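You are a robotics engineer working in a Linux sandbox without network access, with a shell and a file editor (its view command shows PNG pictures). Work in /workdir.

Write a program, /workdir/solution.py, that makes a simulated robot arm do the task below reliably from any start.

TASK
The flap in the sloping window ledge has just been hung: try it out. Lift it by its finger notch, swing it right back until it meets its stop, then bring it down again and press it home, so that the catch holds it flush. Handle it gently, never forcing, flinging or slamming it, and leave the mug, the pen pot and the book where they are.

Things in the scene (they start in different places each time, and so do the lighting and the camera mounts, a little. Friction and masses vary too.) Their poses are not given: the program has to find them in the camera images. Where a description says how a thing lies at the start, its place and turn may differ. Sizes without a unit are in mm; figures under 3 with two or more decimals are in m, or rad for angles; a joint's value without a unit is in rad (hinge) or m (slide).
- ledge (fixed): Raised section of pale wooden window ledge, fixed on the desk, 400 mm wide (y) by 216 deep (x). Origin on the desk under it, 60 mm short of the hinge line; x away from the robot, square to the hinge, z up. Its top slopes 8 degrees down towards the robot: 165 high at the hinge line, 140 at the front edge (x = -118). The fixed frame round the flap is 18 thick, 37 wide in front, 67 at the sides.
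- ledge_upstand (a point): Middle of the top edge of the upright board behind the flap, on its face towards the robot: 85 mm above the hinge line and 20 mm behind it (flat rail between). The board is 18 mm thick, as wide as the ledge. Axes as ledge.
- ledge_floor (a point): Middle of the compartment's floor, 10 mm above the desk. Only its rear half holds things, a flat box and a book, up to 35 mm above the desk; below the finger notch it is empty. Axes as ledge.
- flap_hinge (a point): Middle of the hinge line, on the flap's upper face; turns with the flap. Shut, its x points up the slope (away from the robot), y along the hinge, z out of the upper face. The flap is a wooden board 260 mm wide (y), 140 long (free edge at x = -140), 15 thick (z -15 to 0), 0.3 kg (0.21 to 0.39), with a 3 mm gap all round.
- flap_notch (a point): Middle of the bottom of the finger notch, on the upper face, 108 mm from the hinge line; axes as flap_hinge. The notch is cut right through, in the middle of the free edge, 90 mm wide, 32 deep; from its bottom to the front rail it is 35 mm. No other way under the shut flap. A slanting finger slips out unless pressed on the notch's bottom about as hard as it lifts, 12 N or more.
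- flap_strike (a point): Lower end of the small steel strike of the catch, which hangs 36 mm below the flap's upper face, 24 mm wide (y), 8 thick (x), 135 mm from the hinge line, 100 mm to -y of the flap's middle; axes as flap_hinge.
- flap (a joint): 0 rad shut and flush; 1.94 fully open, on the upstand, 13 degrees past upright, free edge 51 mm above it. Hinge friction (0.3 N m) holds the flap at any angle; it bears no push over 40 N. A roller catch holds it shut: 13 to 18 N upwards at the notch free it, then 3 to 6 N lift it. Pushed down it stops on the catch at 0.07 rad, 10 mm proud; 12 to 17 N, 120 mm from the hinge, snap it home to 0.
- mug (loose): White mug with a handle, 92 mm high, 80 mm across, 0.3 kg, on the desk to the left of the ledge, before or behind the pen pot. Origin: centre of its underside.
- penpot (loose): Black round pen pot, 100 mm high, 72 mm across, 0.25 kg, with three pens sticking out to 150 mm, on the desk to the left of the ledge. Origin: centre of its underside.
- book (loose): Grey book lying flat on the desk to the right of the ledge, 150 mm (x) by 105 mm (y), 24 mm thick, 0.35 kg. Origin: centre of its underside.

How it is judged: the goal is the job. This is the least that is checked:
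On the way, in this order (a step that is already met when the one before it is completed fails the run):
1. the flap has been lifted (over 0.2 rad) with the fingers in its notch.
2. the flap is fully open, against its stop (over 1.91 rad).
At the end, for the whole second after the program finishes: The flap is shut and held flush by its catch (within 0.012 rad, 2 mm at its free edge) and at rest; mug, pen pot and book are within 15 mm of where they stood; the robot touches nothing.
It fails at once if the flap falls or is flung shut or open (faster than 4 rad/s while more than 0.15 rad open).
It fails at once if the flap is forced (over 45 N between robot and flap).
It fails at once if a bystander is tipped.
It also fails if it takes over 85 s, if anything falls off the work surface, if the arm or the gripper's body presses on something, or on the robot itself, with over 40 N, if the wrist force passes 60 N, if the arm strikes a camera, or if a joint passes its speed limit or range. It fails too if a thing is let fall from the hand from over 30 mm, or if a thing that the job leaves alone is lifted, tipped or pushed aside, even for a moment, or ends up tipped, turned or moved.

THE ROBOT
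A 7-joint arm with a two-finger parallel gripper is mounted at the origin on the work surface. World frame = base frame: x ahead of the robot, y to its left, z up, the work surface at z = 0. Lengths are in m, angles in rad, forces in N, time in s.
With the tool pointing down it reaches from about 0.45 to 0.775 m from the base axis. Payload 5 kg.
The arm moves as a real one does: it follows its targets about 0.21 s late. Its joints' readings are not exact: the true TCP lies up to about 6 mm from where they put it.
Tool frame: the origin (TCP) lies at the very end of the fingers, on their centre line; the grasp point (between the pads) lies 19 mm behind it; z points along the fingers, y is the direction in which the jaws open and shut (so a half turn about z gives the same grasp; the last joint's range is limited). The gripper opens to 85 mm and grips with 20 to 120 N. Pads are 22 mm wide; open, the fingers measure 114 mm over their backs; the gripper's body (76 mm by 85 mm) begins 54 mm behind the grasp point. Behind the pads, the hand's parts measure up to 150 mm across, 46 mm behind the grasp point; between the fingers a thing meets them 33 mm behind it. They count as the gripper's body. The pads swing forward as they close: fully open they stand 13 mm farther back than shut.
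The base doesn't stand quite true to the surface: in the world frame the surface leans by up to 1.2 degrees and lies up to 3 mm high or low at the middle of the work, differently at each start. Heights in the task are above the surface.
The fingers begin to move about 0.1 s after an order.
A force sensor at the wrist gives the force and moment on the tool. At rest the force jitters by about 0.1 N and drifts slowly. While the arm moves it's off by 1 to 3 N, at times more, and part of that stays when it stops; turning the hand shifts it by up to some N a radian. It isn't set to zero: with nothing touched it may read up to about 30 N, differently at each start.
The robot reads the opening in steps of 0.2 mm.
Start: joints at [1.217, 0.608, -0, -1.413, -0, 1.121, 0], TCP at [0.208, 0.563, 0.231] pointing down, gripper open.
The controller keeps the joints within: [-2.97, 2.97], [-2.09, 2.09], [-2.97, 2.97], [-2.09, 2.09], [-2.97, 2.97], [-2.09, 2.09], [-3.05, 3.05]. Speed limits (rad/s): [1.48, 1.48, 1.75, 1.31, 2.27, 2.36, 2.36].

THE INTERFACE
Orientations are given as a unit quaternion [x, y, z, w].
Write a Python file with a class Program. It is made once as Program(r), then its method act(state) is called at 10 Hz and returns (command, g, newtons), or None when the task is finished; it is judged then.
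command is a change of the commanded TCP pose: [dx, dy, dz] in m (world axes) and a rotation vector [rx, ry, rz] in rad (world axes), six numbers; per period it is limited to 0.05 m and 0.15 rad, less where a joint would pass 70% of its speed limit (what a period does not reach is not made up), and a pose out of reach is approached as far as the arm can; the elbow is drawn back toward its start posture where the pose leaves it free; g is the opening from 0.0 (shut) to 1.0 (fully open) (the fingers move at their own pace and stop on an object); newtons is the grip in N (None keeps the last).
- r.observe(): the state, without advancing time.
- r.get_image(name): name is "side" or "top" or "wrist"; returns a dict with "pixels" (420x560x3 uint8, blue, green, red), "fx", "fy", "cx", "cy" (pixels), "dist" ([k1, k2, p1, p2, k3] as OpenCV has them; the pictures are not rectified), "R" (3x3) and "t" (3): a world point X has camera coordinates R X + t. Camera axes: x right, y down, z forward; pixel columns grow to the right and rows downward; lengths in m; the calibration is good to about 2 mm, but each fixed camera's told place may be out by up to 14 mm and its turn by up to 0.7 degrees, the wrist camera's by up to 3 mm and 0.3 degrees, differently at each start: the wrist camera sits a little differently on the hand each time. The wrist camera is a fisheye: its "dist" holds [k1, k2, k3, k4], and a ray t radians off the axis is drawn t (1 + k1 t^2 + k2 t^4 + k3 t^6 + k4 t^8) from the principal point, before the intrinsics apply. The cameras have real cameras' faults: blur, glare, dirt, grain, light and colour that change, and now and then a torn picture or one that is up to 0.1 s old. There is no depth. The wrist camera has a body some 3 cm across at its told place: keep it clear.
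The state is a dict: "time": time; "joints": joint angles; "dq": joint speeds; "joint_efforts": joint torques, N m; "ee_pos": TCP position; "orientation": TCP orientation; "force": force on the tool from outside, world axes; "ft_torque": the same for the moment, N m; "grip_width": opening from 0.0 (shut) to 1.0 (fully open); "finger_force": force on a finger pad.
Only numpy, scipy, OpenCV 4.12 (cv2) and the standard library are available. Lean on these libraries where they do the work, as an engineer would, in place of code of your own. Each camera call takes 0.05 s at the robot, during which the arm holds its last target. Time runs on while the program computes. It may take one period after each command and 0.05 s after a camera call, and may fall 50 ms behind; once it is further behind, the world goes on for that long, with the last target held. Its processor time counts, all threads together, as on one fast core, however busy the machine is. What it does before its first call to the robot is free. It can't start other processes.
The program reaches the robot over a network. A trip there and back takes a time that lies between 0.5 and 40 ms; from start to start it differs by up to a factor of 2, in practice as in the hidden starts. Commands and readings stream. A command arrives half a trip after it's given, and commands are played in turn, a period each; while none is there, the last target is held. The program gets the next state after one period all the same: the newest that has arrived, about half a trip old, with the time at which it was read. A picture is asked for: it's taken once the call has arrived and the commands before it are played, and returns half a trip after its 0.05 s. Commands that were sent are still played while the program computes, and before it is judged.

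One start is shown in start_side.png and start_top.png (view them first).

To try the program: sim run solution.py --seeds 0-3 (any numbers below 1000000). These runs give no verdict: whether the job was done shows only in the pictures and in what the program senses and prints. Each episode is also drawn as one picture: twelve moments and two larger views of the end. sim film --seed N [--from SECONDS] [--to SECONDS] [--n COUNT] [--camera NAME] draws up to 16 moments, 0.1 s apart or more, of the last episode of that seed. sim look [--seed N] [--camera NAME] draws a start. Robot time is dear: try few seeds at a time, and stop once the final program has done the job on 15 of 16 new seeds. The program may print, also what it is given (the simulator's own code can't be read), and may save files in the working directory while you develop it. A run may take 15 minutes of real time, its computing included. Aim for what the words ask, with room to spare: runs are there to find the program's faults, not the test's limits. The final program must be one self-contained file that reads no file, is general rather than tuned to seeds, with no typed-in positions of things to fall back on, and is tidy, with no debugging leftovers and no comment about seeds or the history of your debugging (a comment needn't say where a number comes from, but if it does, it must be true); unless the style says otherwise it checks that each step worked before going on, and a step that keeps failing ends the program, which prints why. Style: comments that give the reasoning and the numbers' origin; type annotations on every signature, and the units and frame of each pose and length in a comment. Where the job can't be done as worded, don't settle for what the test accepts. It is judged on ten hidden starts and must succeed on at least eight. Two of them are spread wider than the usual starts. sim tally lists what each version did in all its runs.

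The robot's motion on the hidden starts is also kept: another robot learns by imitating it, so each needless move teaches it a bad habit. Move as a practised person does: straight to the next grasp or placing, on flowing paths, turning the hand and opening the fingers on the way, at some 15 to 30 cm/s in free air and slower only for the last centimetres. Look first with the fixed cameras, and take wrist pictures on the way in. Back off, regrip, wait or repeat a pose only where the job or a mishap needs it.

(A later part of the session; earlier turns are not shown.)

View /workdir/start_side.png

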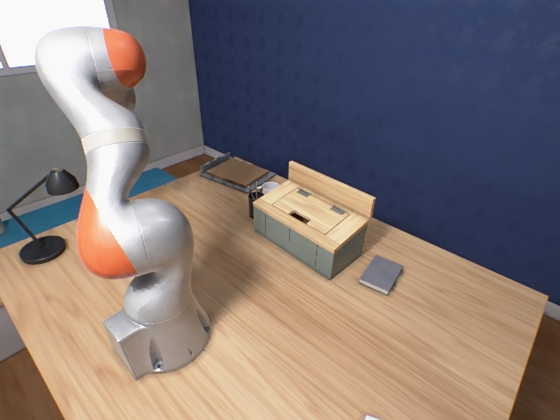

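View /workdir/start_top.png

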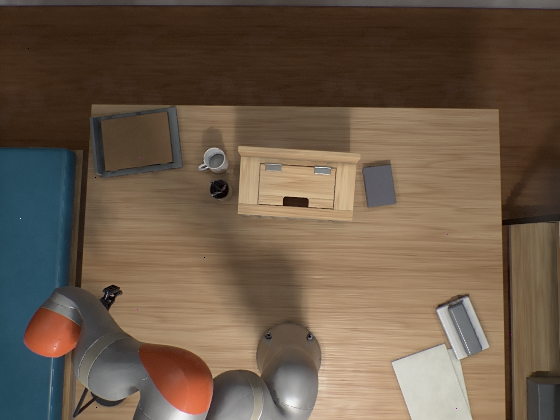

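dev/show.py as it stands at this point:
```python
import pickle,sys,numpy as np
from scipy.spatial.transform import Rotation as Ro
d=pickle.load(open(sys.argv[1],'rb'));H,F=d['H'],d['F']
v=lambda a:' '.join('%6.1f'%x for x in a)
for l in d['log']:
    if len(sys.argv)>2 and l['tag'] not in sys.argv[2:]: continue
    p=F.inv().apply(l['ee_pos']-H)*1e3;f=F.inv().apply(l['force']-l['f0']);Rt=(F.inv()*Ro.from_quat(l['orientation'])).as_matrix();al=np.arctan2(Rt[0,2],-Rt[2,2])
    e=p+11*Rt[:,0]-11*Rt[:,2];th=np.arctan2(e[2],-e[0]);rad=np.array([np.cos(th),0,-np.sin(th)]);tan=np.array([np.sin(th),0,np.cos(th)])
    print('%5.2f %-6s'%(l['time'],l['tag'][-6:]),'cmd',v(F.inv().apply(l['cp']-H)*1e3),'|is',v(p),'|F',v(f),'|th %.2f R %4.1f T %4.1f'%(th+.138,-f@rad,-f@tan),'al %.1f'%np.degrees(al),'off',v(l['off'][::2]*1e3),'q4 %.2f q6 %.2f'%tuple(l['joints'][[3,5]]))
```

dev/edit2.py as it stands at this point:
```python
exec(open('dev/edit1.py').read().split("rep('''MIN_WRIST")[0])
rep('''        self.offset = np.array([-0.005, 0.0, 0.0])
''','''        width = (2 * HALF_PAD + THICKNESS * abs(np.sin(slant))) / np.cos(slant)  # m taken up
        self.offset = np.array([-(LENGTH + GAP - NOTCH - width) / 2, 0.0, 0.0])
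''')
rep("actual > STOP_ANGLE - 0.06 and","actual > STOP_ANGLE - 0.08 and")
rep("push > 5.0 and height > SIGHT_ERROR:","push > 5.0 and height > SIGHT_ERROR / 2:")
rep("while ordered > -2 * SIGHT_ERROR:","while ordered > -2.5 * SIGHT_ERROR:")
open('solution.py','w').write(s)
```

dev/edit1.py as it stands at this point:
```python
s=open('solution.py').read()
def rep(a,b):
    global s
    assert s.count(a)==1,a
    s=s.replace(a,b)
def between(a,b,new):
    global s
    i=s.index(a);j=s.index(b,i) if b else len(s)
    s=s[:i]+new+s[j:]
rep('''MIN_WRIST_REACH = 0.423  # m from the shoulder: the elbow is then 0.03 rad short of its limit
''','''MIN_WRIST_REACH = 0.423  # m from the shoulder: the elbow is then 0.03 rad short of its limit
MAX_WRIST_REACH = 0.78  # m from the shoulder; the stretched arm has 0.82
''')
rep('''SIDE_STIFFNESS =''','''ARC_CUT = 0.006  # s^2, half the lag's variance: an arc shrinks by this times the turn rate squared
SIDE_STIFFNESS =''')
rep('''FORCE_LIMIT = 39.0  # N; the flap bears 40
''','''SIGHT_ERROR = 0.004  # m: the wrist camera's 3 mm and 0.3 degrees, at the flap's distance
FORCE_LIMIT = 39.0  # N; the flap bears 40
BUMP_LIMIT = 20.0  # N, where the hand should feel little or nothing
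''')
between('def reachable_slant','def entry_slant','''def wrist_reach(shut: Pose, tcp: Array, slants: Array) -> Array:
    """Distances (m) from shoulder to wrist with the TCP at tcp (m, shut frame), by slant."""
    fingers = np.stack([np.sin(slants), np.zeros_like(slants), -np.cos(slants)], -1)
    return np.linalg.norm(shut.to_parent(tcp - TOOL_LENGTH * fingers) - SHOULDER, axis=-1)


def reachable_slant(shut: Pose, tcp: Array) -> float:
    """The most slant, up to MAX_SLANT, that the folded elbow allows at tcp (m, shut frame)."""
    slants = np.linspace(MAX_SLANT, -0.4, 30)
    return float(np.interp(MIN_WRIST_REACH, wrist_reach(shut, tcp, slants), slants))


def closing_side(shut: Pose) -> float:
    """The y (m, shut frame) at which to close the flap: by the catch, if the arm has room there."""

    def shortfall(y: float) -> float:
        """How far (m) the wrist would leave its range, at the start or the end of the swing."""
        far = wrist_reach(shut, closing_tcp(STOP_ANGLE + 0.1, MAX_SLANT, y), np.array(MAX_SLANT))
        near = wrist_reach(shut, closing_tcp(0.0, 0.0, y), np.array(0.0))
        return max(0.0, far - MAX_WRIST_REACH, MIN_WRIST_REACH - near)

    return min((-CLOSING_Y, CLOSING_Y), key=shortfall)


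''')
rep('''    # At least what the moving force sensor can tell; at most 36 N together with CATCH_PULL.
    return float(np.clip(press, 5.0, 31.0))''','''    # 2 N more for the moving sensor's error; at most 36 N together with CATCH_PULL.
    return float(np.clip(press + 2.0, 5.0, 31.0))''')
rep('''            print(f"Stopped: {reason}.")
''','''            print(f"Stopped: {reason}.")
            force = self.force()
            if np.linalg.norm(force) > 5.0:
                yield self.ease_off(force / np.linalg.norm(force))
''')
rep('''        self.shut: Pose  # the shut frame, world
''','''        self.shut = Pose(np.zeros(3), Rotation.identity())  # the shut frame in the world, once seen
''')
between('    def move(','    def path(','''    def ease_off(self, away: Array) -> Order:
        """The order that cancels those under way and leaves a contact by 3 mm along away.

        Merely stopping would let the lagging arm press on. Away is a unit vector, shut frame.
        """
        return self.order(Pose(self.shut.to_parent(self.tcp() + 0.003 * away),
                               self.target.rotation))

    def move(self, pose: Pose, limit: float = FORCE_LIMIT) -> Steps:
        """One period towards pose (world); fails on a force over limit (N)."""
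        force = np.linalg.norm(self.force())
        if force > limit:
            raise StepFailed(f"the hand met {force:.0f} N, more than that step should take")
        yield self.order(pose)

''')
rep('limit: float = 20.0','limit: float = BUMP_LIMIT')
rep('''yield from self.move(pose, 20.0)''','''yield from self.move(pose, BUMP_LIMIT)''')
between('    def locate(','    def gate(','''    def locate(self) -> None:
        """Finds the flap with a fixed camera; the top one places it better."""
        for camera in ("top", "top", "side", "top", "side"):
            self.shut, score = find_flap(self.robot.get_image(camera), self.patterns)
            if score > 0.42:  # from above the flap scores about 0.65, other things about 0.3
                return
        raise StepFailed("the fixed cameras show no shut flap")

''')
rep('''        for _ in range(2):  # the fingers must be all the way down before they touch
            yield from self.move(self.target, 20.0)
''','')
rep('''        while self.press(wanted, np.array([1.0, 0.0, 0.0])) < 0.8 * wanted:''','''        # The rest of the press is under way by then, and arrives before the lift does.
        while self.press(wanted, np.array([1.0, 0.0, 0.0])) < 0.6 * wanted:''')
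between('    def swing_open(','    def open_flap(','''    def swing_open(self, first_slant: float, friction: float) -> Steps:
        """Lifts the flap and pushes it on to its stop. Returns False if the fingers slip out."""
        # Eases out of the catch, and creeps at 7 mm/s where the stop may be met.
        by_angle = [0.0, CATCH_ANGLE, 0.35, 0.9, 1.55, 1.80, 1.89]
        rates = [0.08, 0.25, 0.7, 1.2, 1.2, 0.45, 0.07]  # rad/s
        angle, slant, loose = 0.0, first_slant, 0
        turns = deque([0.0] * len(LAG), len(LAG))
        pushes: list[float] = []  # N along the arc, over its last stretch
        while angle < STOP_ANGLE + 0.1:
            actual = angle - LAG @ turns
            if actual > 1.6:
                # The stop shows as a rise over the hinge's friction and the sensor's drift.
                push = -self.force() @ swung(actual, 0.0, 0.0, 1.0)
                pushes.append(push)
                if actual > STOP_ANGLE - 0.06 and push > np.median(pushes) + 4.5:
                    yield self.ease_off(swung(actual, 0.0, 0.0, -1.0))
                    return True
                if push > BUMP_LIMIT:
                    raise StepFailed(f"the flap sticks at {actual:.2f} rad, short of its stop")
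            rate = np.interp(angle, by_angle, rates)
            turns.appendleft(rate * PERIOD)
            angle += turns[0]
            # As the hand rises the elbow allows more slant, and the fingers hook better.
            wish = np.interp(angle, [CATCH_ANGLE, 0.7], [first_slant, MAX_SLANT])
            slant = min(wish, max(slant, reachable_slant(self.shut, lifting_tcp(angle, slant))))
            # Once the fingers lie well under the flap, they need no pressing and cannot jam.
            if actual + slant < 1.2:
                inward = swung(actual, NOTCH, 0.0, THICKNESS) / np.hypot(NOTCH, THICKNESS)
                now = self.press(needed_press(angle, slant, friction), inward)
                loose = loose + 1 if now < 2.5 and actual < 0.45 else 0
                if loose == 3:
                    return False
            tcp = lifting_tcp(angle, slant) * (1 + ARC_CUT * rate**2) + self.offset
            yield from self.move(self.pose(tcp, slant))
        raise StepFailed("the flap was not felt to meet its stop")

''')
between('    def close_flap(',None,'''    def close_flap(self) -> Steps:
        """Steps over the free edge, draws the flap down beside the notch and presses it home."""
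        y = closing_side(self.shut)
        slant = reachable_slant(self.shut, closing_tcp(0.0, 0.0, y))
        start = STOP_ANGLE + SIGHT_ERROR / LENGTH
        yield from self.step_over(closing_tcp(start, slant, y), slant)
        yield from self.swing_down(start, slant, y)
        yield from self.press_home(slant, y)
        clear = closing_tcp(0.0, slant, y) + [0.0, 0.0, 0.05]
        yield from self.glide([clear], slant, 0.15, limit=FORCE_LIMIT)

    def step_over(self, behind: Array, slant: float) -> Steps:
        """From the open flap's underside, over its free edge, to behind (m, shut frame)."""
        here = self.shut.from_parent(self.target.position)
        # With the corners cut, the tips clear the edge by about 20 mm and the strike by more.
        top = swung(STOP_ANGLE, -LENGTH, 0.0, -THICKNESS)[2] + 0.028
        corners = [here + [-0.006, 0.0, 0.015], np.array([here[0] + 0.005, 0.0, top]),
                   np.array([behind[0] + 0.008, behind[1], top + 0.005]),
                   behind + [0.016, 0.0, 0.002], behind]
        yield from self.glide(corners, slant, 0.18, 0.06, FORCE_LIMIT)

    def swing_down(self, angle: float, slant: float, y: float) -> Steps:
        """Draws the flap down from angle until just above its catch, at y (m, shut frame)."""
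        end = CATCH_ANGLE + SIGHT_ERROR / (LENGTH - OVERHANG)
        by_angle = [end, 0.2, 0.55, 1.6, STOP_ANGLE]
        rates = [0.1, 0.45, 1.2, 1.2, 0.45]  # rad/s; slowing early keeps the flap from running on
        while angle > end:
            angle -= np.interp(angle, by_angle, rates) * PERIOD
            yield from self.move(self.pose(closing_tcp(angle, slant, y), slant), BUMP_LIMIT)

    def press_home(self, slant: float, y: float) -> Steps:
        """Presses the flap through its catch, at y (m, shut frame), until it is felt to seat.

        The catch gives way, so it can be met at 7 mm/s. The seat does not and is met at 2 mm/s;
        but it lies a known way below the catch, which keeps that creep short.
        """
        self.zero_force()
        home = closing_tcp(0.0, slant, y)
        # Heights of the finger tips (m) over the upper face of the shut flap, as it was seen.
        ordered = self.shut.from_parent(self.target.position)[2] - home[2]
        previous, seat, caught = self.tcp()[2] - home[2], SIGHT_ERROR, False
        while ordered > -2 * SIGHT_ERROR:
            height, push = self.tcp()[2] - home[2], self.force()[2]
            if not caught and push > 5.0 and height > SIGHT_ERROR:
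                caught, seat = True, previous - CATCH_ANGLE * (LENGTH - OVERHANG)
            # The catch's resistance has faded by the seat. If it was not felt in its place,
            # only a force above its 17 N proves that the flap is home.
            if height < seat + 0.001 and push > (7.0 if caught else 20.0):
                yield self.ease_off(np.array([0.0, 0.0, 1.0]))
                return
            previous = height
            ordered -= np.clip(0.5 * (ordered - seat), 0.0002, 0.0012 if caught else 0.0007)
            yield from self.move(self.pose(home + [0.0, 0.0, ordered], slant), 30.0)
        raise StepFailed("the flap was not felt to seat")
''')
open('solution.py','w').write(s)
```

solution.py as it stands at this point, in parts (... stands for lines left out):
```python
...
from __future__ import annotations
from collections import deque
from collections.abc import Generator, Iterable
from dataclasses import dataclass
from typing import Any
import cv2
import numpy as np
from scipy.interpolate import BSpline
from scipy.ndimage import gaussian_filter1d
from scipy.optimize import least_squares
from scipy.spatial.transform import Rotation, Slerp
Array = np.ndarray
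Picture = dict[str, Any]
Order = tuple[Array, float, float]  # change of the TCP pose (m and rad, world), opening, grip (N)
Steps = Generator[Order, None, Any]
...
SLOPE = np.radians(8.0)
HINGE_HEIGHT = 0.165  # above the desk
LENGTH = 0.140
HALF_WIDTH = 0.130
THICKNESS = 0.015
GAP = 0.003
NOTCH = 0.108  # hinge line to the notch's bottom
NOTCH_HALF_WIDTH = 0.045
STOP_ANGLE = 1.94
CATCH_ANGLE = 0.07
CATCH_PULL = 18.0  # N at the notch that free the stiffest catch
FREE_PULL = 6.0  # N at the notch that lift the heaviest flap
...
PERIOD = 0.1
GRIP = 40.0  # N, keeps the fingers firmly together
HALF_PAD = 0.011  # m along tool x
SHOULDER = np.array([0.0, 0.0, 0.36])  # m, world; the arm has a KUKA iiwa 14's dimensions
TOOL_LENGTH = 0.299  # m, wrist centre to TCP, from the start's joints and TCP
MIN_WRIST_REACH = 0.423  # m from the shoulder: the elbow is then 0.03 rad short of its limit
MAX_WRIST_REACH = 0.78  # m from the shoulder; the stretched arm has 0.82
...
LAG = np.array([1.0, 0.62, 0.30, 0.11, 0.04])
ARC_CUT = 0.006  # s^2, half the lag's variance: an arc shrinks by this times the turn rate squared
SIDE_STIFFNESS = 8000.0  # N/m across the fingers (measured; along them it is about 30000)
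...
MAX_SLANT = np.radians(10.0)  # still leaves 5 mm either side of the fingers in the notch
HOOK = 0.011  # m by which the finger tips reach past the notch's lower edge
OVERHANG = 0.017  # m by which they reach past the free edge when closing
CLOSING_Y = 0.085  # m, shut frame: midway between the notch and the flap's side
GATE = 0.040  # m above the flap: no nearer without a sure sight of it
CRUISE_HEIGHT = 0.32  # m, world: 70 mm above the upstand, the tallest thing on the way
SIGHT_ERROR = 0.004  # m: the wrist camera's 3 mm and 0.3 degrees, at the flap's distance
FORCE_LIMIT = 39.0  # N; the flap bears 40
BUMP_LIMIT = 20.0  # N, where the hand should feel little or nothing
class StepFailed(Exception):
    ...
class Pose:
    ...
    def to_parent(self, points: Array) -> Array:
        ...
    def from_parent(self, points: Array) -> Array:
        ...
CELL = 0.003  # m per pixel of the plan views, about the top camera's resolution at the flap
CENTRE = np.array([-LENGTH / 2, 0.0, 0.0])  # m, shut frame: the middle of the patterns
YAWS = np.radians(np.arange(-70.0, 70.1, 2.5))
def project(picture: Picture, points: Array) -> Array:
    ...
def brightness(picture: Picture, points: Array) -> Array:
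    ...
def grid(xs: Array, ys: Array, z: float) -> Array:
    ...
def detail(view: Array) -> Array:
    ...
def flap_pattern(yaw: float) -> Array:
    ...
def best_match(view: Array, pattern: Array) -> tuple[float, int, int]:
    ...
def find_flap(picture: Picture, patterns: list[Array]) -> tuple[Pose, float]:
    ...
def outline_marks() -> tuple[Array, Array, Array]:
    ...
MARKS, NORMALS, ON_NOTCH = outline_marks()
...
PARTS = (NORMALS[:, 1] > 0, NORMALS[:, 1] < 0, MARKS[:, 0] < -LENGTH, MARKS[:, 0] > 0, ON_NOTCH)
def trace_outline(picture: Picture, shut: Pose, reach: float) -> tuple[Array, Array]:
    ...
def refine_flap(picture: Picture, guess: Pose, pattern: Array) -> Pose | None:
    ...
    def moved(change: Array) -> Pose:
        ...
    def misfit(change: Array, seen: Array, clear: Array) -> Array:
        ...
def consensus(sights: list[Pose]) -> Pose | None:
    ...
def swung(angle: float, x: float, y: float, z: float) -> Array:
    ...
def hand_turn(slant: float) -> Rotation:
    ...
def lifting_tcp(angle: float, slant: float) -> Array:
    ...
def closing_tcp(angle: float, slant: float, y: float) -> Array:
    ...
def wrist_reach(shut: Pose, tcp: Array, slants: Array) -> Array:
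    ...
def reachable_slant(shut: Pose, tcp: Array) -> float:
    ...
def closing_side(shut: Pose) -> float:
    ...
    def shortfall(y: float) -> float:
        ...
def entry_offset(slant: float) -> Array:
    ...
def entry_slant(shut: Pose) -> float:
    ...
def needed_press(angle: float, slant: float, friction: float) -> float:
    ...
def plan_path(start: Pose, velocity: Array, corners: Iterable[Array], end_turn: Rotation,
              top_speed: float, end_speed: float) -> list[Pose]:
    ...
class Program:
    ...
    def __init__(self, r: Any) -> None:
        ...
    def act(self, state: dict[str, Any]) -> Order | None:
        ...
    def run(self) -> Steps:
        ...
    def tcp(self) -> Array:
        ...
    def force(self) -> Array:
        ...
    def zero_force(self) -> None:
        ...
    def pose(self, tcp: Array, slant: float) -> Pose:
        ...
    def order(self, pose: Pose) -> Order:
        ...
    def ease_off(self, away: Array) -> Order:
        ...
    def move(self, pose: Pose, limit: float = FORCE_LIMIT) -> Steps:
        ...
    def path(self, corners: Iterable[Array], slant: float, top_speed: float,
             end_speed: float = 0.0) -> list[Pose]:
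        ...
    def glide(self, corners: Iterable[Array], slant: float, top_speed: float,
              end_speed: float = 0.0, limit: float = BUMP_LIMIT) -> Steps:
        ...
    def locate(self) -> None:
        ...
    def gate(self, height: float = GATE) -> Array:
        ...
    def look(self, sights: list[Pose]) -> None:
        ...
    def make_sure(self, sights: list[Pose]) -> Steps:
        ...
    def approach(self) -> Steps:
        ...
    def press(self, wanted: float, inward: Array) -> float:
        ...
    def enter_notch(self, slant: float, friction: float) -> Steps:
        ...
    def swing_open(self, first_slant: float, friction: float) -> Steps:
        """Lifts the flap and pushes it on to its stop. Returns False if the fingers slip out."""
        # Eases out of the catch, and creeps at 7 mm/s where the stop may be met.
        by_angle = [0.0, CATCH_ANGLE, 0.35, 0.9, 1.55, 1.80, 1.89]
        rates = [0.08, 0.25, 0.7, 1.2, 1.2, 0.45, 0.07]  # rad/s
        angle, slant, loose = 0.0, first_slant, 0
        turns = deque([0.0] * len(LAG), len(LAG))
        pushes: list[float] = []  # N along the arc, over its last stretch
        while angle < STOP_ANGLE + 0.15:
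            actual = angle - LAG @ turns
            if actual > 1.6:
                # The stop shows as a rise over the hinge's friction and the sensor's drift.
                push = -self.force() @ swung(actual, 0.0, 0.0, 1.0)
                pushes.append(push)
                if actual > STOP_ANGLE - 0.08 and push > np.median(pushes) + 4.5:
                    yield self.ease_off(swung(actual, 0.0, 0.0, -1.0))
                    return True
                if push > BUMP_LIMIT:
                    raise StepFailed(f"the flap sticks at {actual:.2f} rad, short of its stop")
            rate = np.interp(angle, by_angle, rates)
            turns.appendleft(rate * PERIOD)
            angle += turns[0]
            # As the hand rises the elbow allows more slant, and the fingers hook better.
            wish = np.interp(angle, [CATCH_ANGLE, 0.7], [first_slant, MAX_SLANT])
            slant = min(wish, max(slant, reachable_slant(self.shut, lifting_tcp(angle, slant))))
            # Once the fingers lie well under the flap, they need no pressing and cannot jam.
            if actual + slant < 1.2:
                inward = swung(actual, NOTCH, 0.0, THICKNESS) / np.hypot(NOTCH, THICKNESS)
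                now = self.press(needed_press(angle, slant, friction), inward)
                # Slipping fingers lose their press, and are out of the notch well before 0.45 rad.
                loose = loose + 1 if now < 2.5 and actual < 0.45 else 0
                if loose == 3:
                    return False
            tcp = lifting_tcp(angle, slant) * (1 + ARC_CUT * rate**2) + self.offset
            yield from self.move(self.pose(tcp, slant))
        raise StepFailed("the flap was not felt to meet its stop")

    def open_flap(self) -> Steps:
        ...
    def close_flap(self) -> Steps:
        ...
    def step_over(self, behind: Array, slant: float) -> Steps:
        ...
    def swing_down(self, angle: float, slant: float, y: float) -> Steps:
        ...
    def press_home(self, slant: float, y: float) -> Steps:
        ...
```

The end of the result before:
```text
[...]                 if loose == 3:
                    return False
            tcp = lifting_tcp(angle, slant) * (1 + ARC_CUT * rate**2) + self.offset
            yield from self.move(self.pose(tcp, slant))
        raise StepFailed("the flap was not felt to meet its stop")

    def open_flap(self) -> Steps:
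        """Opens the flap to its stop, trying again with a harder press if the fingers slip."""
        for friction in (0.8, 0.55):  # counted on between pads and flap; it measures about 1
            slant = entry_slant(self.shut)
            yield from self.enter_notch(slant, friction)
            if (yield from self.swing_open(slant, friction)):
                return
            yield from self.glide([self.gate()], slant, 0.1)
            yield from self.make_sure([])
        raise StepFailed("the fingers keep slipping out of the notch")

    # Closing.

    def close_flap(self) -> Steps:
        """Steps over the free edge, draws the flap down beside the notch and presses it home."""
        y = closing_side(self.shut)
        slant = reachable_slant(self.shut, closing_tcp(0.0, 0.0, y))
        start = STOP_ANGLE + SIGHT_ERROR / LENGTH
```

```bash
cd /workdir; for h in 734341 eeb8ca 0740a1 d95008 177f9c d5a66a 66b6f7 74d5b5; do python3 dev/show.py data/r_$h.pkl swing_open | sed 's/.*|th//' | awk '$1>0.2&&$1<0.68{printf "%s:%s ",$1,$3}END{print ""}'; done; sed -n 12,16p solution.py
```

```text
0.22:7.9 0.27:7.3 0.33:6.9 0.40:7.4 0.48:6.7 0.56:7.0 0.65:8.0 
0.22:9.0 0.27:8.4 0.33:8.7 0.40:7.5 0.47:8.0 0.56:7.8 0.64:8.9 
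0.23:8.0 0.28:7.9 0.33:7.0 0.40:6.8 0.47:6.8 0.55:7.2 0.64:8.1 
0.23:8.9 0.28:8.3 0.34:7.9 0.41:7.3 0.48:8.1 0.56:8.4 0.65:10.3 
0.22:8.5 0.28:7.8 0.33:7.3 0.40:7.7 0.48:8.5 0.56:8.6 0.65:9.5 
0.23:9.0 0.28:7.9 0.34:7.8 0.40:8.4 0.48:8.7 0.56:9.1 0.64:9.6 
0.22:9.2 0.27:7.9 0.33:6.4 0.40:7.4 0.47:7.5 0.55:7.1 0.64:9.6 
0.23:7.0 0.28:6.2 0.34:5.9 0.40:5.6 0.48:6.5 0.56:6.4 0.65:6.9 
  flap   the same frame turning with the flap, by `angle` about y.
  tool   origin at the finger tips (TCP), z along the fingers, x towards the wrist camera.
The `slant` (rad) is the hand's turn about the hinge direction: at 0 the fingers stand square to the shut
flap, and a positive slant points their tips towards the hinge.
"""
```

```bash
cd /workdir; cat > dev/edit7.py <<'E'
exec(open('dev/edit1.py').read().split("rep('''MIN_WRIST")[0])
rep("""at 0 the fingers stand square to the shut
flap, and""","""at 0 the fingers stand square to the
shut flap, and""")
rep("# Slipping fingers lose their press, and are out of the notch well before 0.45 rad.","# Slipping fingers are out of the notch by 0.3 rad, and then feel no press.")
rep("actual < 0.45 else","actual < 0.5 else")
open('solution.py','w').write(s)
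E
python3 dev/edit7.py; awk 'length>100' solution.py; sim run solution.py --seeds 200-207 | grep -v "printed:"
```

```text
seed 200: ran (17.32 s, 0.24 s of it while the program computed)
  peaks (forces smoothed over 0.04 s; joint_speed as a share of its limit): {'wrist_N': 26.38, 'joint_speed': 0.32}
    Done: the flap met its stop and is home in its catch.
seed 201: ran (17.82 s, 0.26 s of it while the program computed)
  peaks (forces smoothed over 0.04 s; joint_speed as a share of its limit): {'wrist_N': 26.15, 'joint_speed': 0.36}
    Done: the flap met its stop and is home in its catch.
seed 202: ran (18.82 s, 0.24 s of it while the program computed)
  peaks (forces smoothed over 0.04 s; joint_speed as a share of its limit): {'wrist_N': 28.17, 'joint_speed': 0.42}
    Done: the flap met its stop and is home in its catch.
seed 203: ran (17.66 s, 0.28 s of it while the program computed)
  peaks (forces smoothed over 0.04 s; joint_speed as a share of its limit): {'wrist_N': 26.41, 'joint_speed': 0.41}
    Done: the flap met its stop and is home in its catch.
seed 204: ran (17.46 s)
  peaks (forces smoothed over 0.04 s; joint_speed as a share of its limit): {'wrist_N': 28.45, 'joint_speed': 0.34}
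    Done: the flap met its stop and is home in its catch.
seed 205: ran (18.57 s, 0.11 s of it while the program computed)
  peaks (forces smoothed over 0.04 s; joint_speed as a share of its limit): {'wrist_N': 26.0, 'joint_speed': 0.41}
    Done: the flap met its stop and is home in its catch.
seed 206: ran (17.46 s)
  peaks (forces smoothed over 0.04 s; joint_speed as a share of its limit): {'wrist_N': 25.73, 'joint_speed': 0.36}
    Done: the flap met its stop and is home in its catch.
seed 207: ran (17.58 s)
  peaks (forces smoothed over 0.04 s; joint_speed as a share of its limit): {'wrist_N': 22.58, 'joint_speed': 0.39}
    Done: the flap met its stop and is home in its catch.
seed 200 drawn, picture: /workdir/pics/film_42_200.png
seed 201 drawn, picture: /workdir/pics/film_42_201.png
seed 202 drawn, picture: /workdir/pics/film_42_202.png
seed 203 drawn, picture: /workdir/pics/film_42_203.png
seed 204 drawn, picture: /workdir/pics/film_42_204.png
seed 205 drawn, picture: /workdir/pics/film_42_205.png
seed 206 drawn, picture: /workdir/pics/film_42_206.png
seed 207 drawn, picture: /workdir/pics/film_42_207.png
8 run
```

```bash
cd /workdir; sim run solution.py --seeds 208-215 | grep -v -E "printed:|drawn"; sim tally
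python3 - <<'E'
import cv2,glob,numpy as np
ims=[]
for s in range(200,216):
    im=cv2.imread(glob.glob(f'pics/film_*_{s}.png')[0])
    w=im[675+120:675+330,100:480]
    mid=cv2.resize(im[225+55:225+175,600+95:600+235],None,fx=1.75,fy=1.75,interpolation=cv2.INTER_CUBIC)
    ims.append(np.hstack([mid,w]))
ims+= [0*ims[0]]*2
cv2.imwrite('pics/m.png',np.vstack([np.hstack(ims[i:i+3]) for i in range(0,18,3)]))
E
```

View /workdir/pics/m.png

```text
seed 208: ran (18.77 s)
  peaks (forces smoothed over 0.04 s; joint_speed as a share of its limit): {'wrist_N': 28.14, 'joint_speed': 0.4}
    Done: the flap met its stop and is home in its catch.
seed 209: ran (18.62 s, 0.15 s of it while the program computed)
  peaks (forces smoothed over 0.04 s; joint_speed as a share of its limit): {'wrist_N': 24.43, 'joint_speed': 0.39}
    Done: the flap met its stop and is home in its catch.
seed 210: ran (17.46 s)
  peaks (forces smoothed over 0.04 s; joint_speed as a share of its limit): {'wrist_N': 26.42, 'joint_speed': 0.36}
    Done: the flap met its stop and is home in its catch.
seed 211: ran (18.27 s, 0.12 s of it while the program computed)
  peaks (forces smoothed over 0.04 s; joint_speed as a share of its limit): {'wrist_N': 26.07, 'joint_speed': 0.4}
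    Done: the flap met its stop and is home in its catch.
seed 212: ran (19.08 s)
  peaks (forces smoothed over 0.04 s; joint_speed as a share of its limit): {'wrist_N': 24.43, 'joint_speed': 0.39}
    Done: the flap met its stop and is home in its catch.
seed 213: ran (17.57 s)
  peaks (forces smoothed over 0.04 s; joint_speed as a share of its limit): {'wrist_N': 30.23, 'joint_speed': 0.36}
    Done: the flap met its stop and is home in its catch.
seed 214: ran (18.07 s)
  peaks (forces smoothed over 0.04 s; joint_speed as a share of its limit): {'wrist_N': 23.7, 'joint_speed': 0.4}
    Done: the flap met its stop and is home in its catch.
seed 215: ran (18.17 s, 0.11 s of it while the program computed)
  peaks (forces smoothed over 0.04 s; joint_speed as a share of its limit): {'wrist_N': 27.42, 'joint_speed': 0.35}
    Done: the flap met its stop and is home in its catch.
8 run
version 1, dev/grab.py: 2 runs, on seeds 0-1; peak wrist force 0 N, highest fall 0 mm, largest shift of a thing to be left alone 0 mm
version 2, dev/grab.py: 14 runs, on seeds 2-15; peak wrist force 0 N, highest fall 0 mm, largest shift of a thing to be left alone 0 mm
version 3, dev/e1.py: 2 runs, on seeds 2-3; peak wrist force 59 N, highest fall 0 mm, largest shift of a thing to be left alone 0 mm
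version 4, dev/e2.py: 2 runs, on seeds 2-3; peak wrist force 60 N, highest fall 0 mm, largest shift of a thing to be left alone 0 mm
version 5, dev/logged.py: 2 runs, on seeds 2-3; peak wrist force 29 N, highest fall 0 mm, largest shift of a thing to be left alone 0 mm
version 6, dev/slip.py: 4 runs, on seeds 4-7; peak wrist force 29 N, highest fall 0 mm, largest shift of a thing to be left alone 0 mm
version 7, dev/logged.py: 8 runs, on seeds 100-107; peak wrist force 27 N, highest fall 0 mm, largest shift of a thing to be left alone 0 mm
version 8, solution.py as it stands: 16 runs, on seeds 200-215; peak wrist force 30 N, highest fall 0 mm, largest shift of a thing to be left alone 0 mm
```

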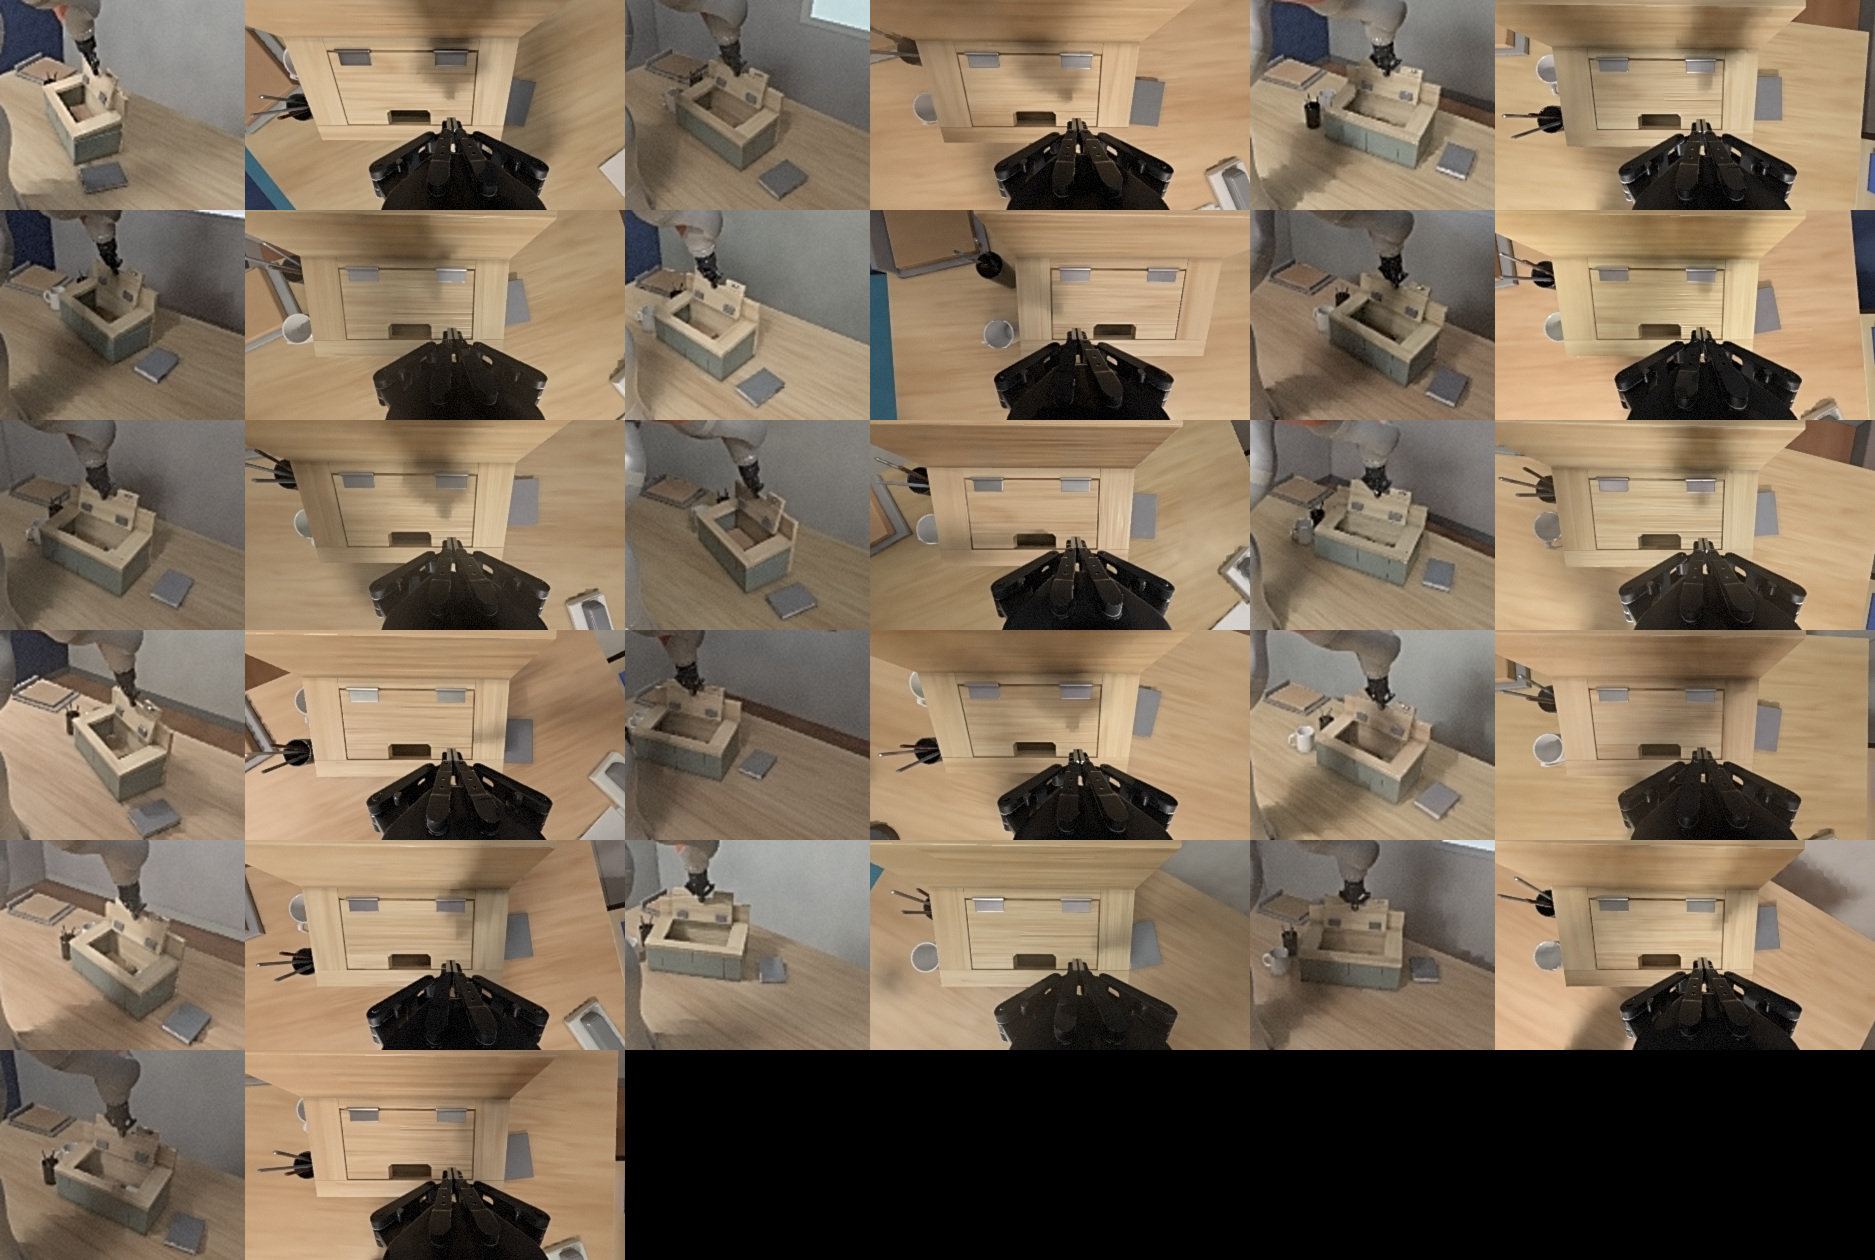

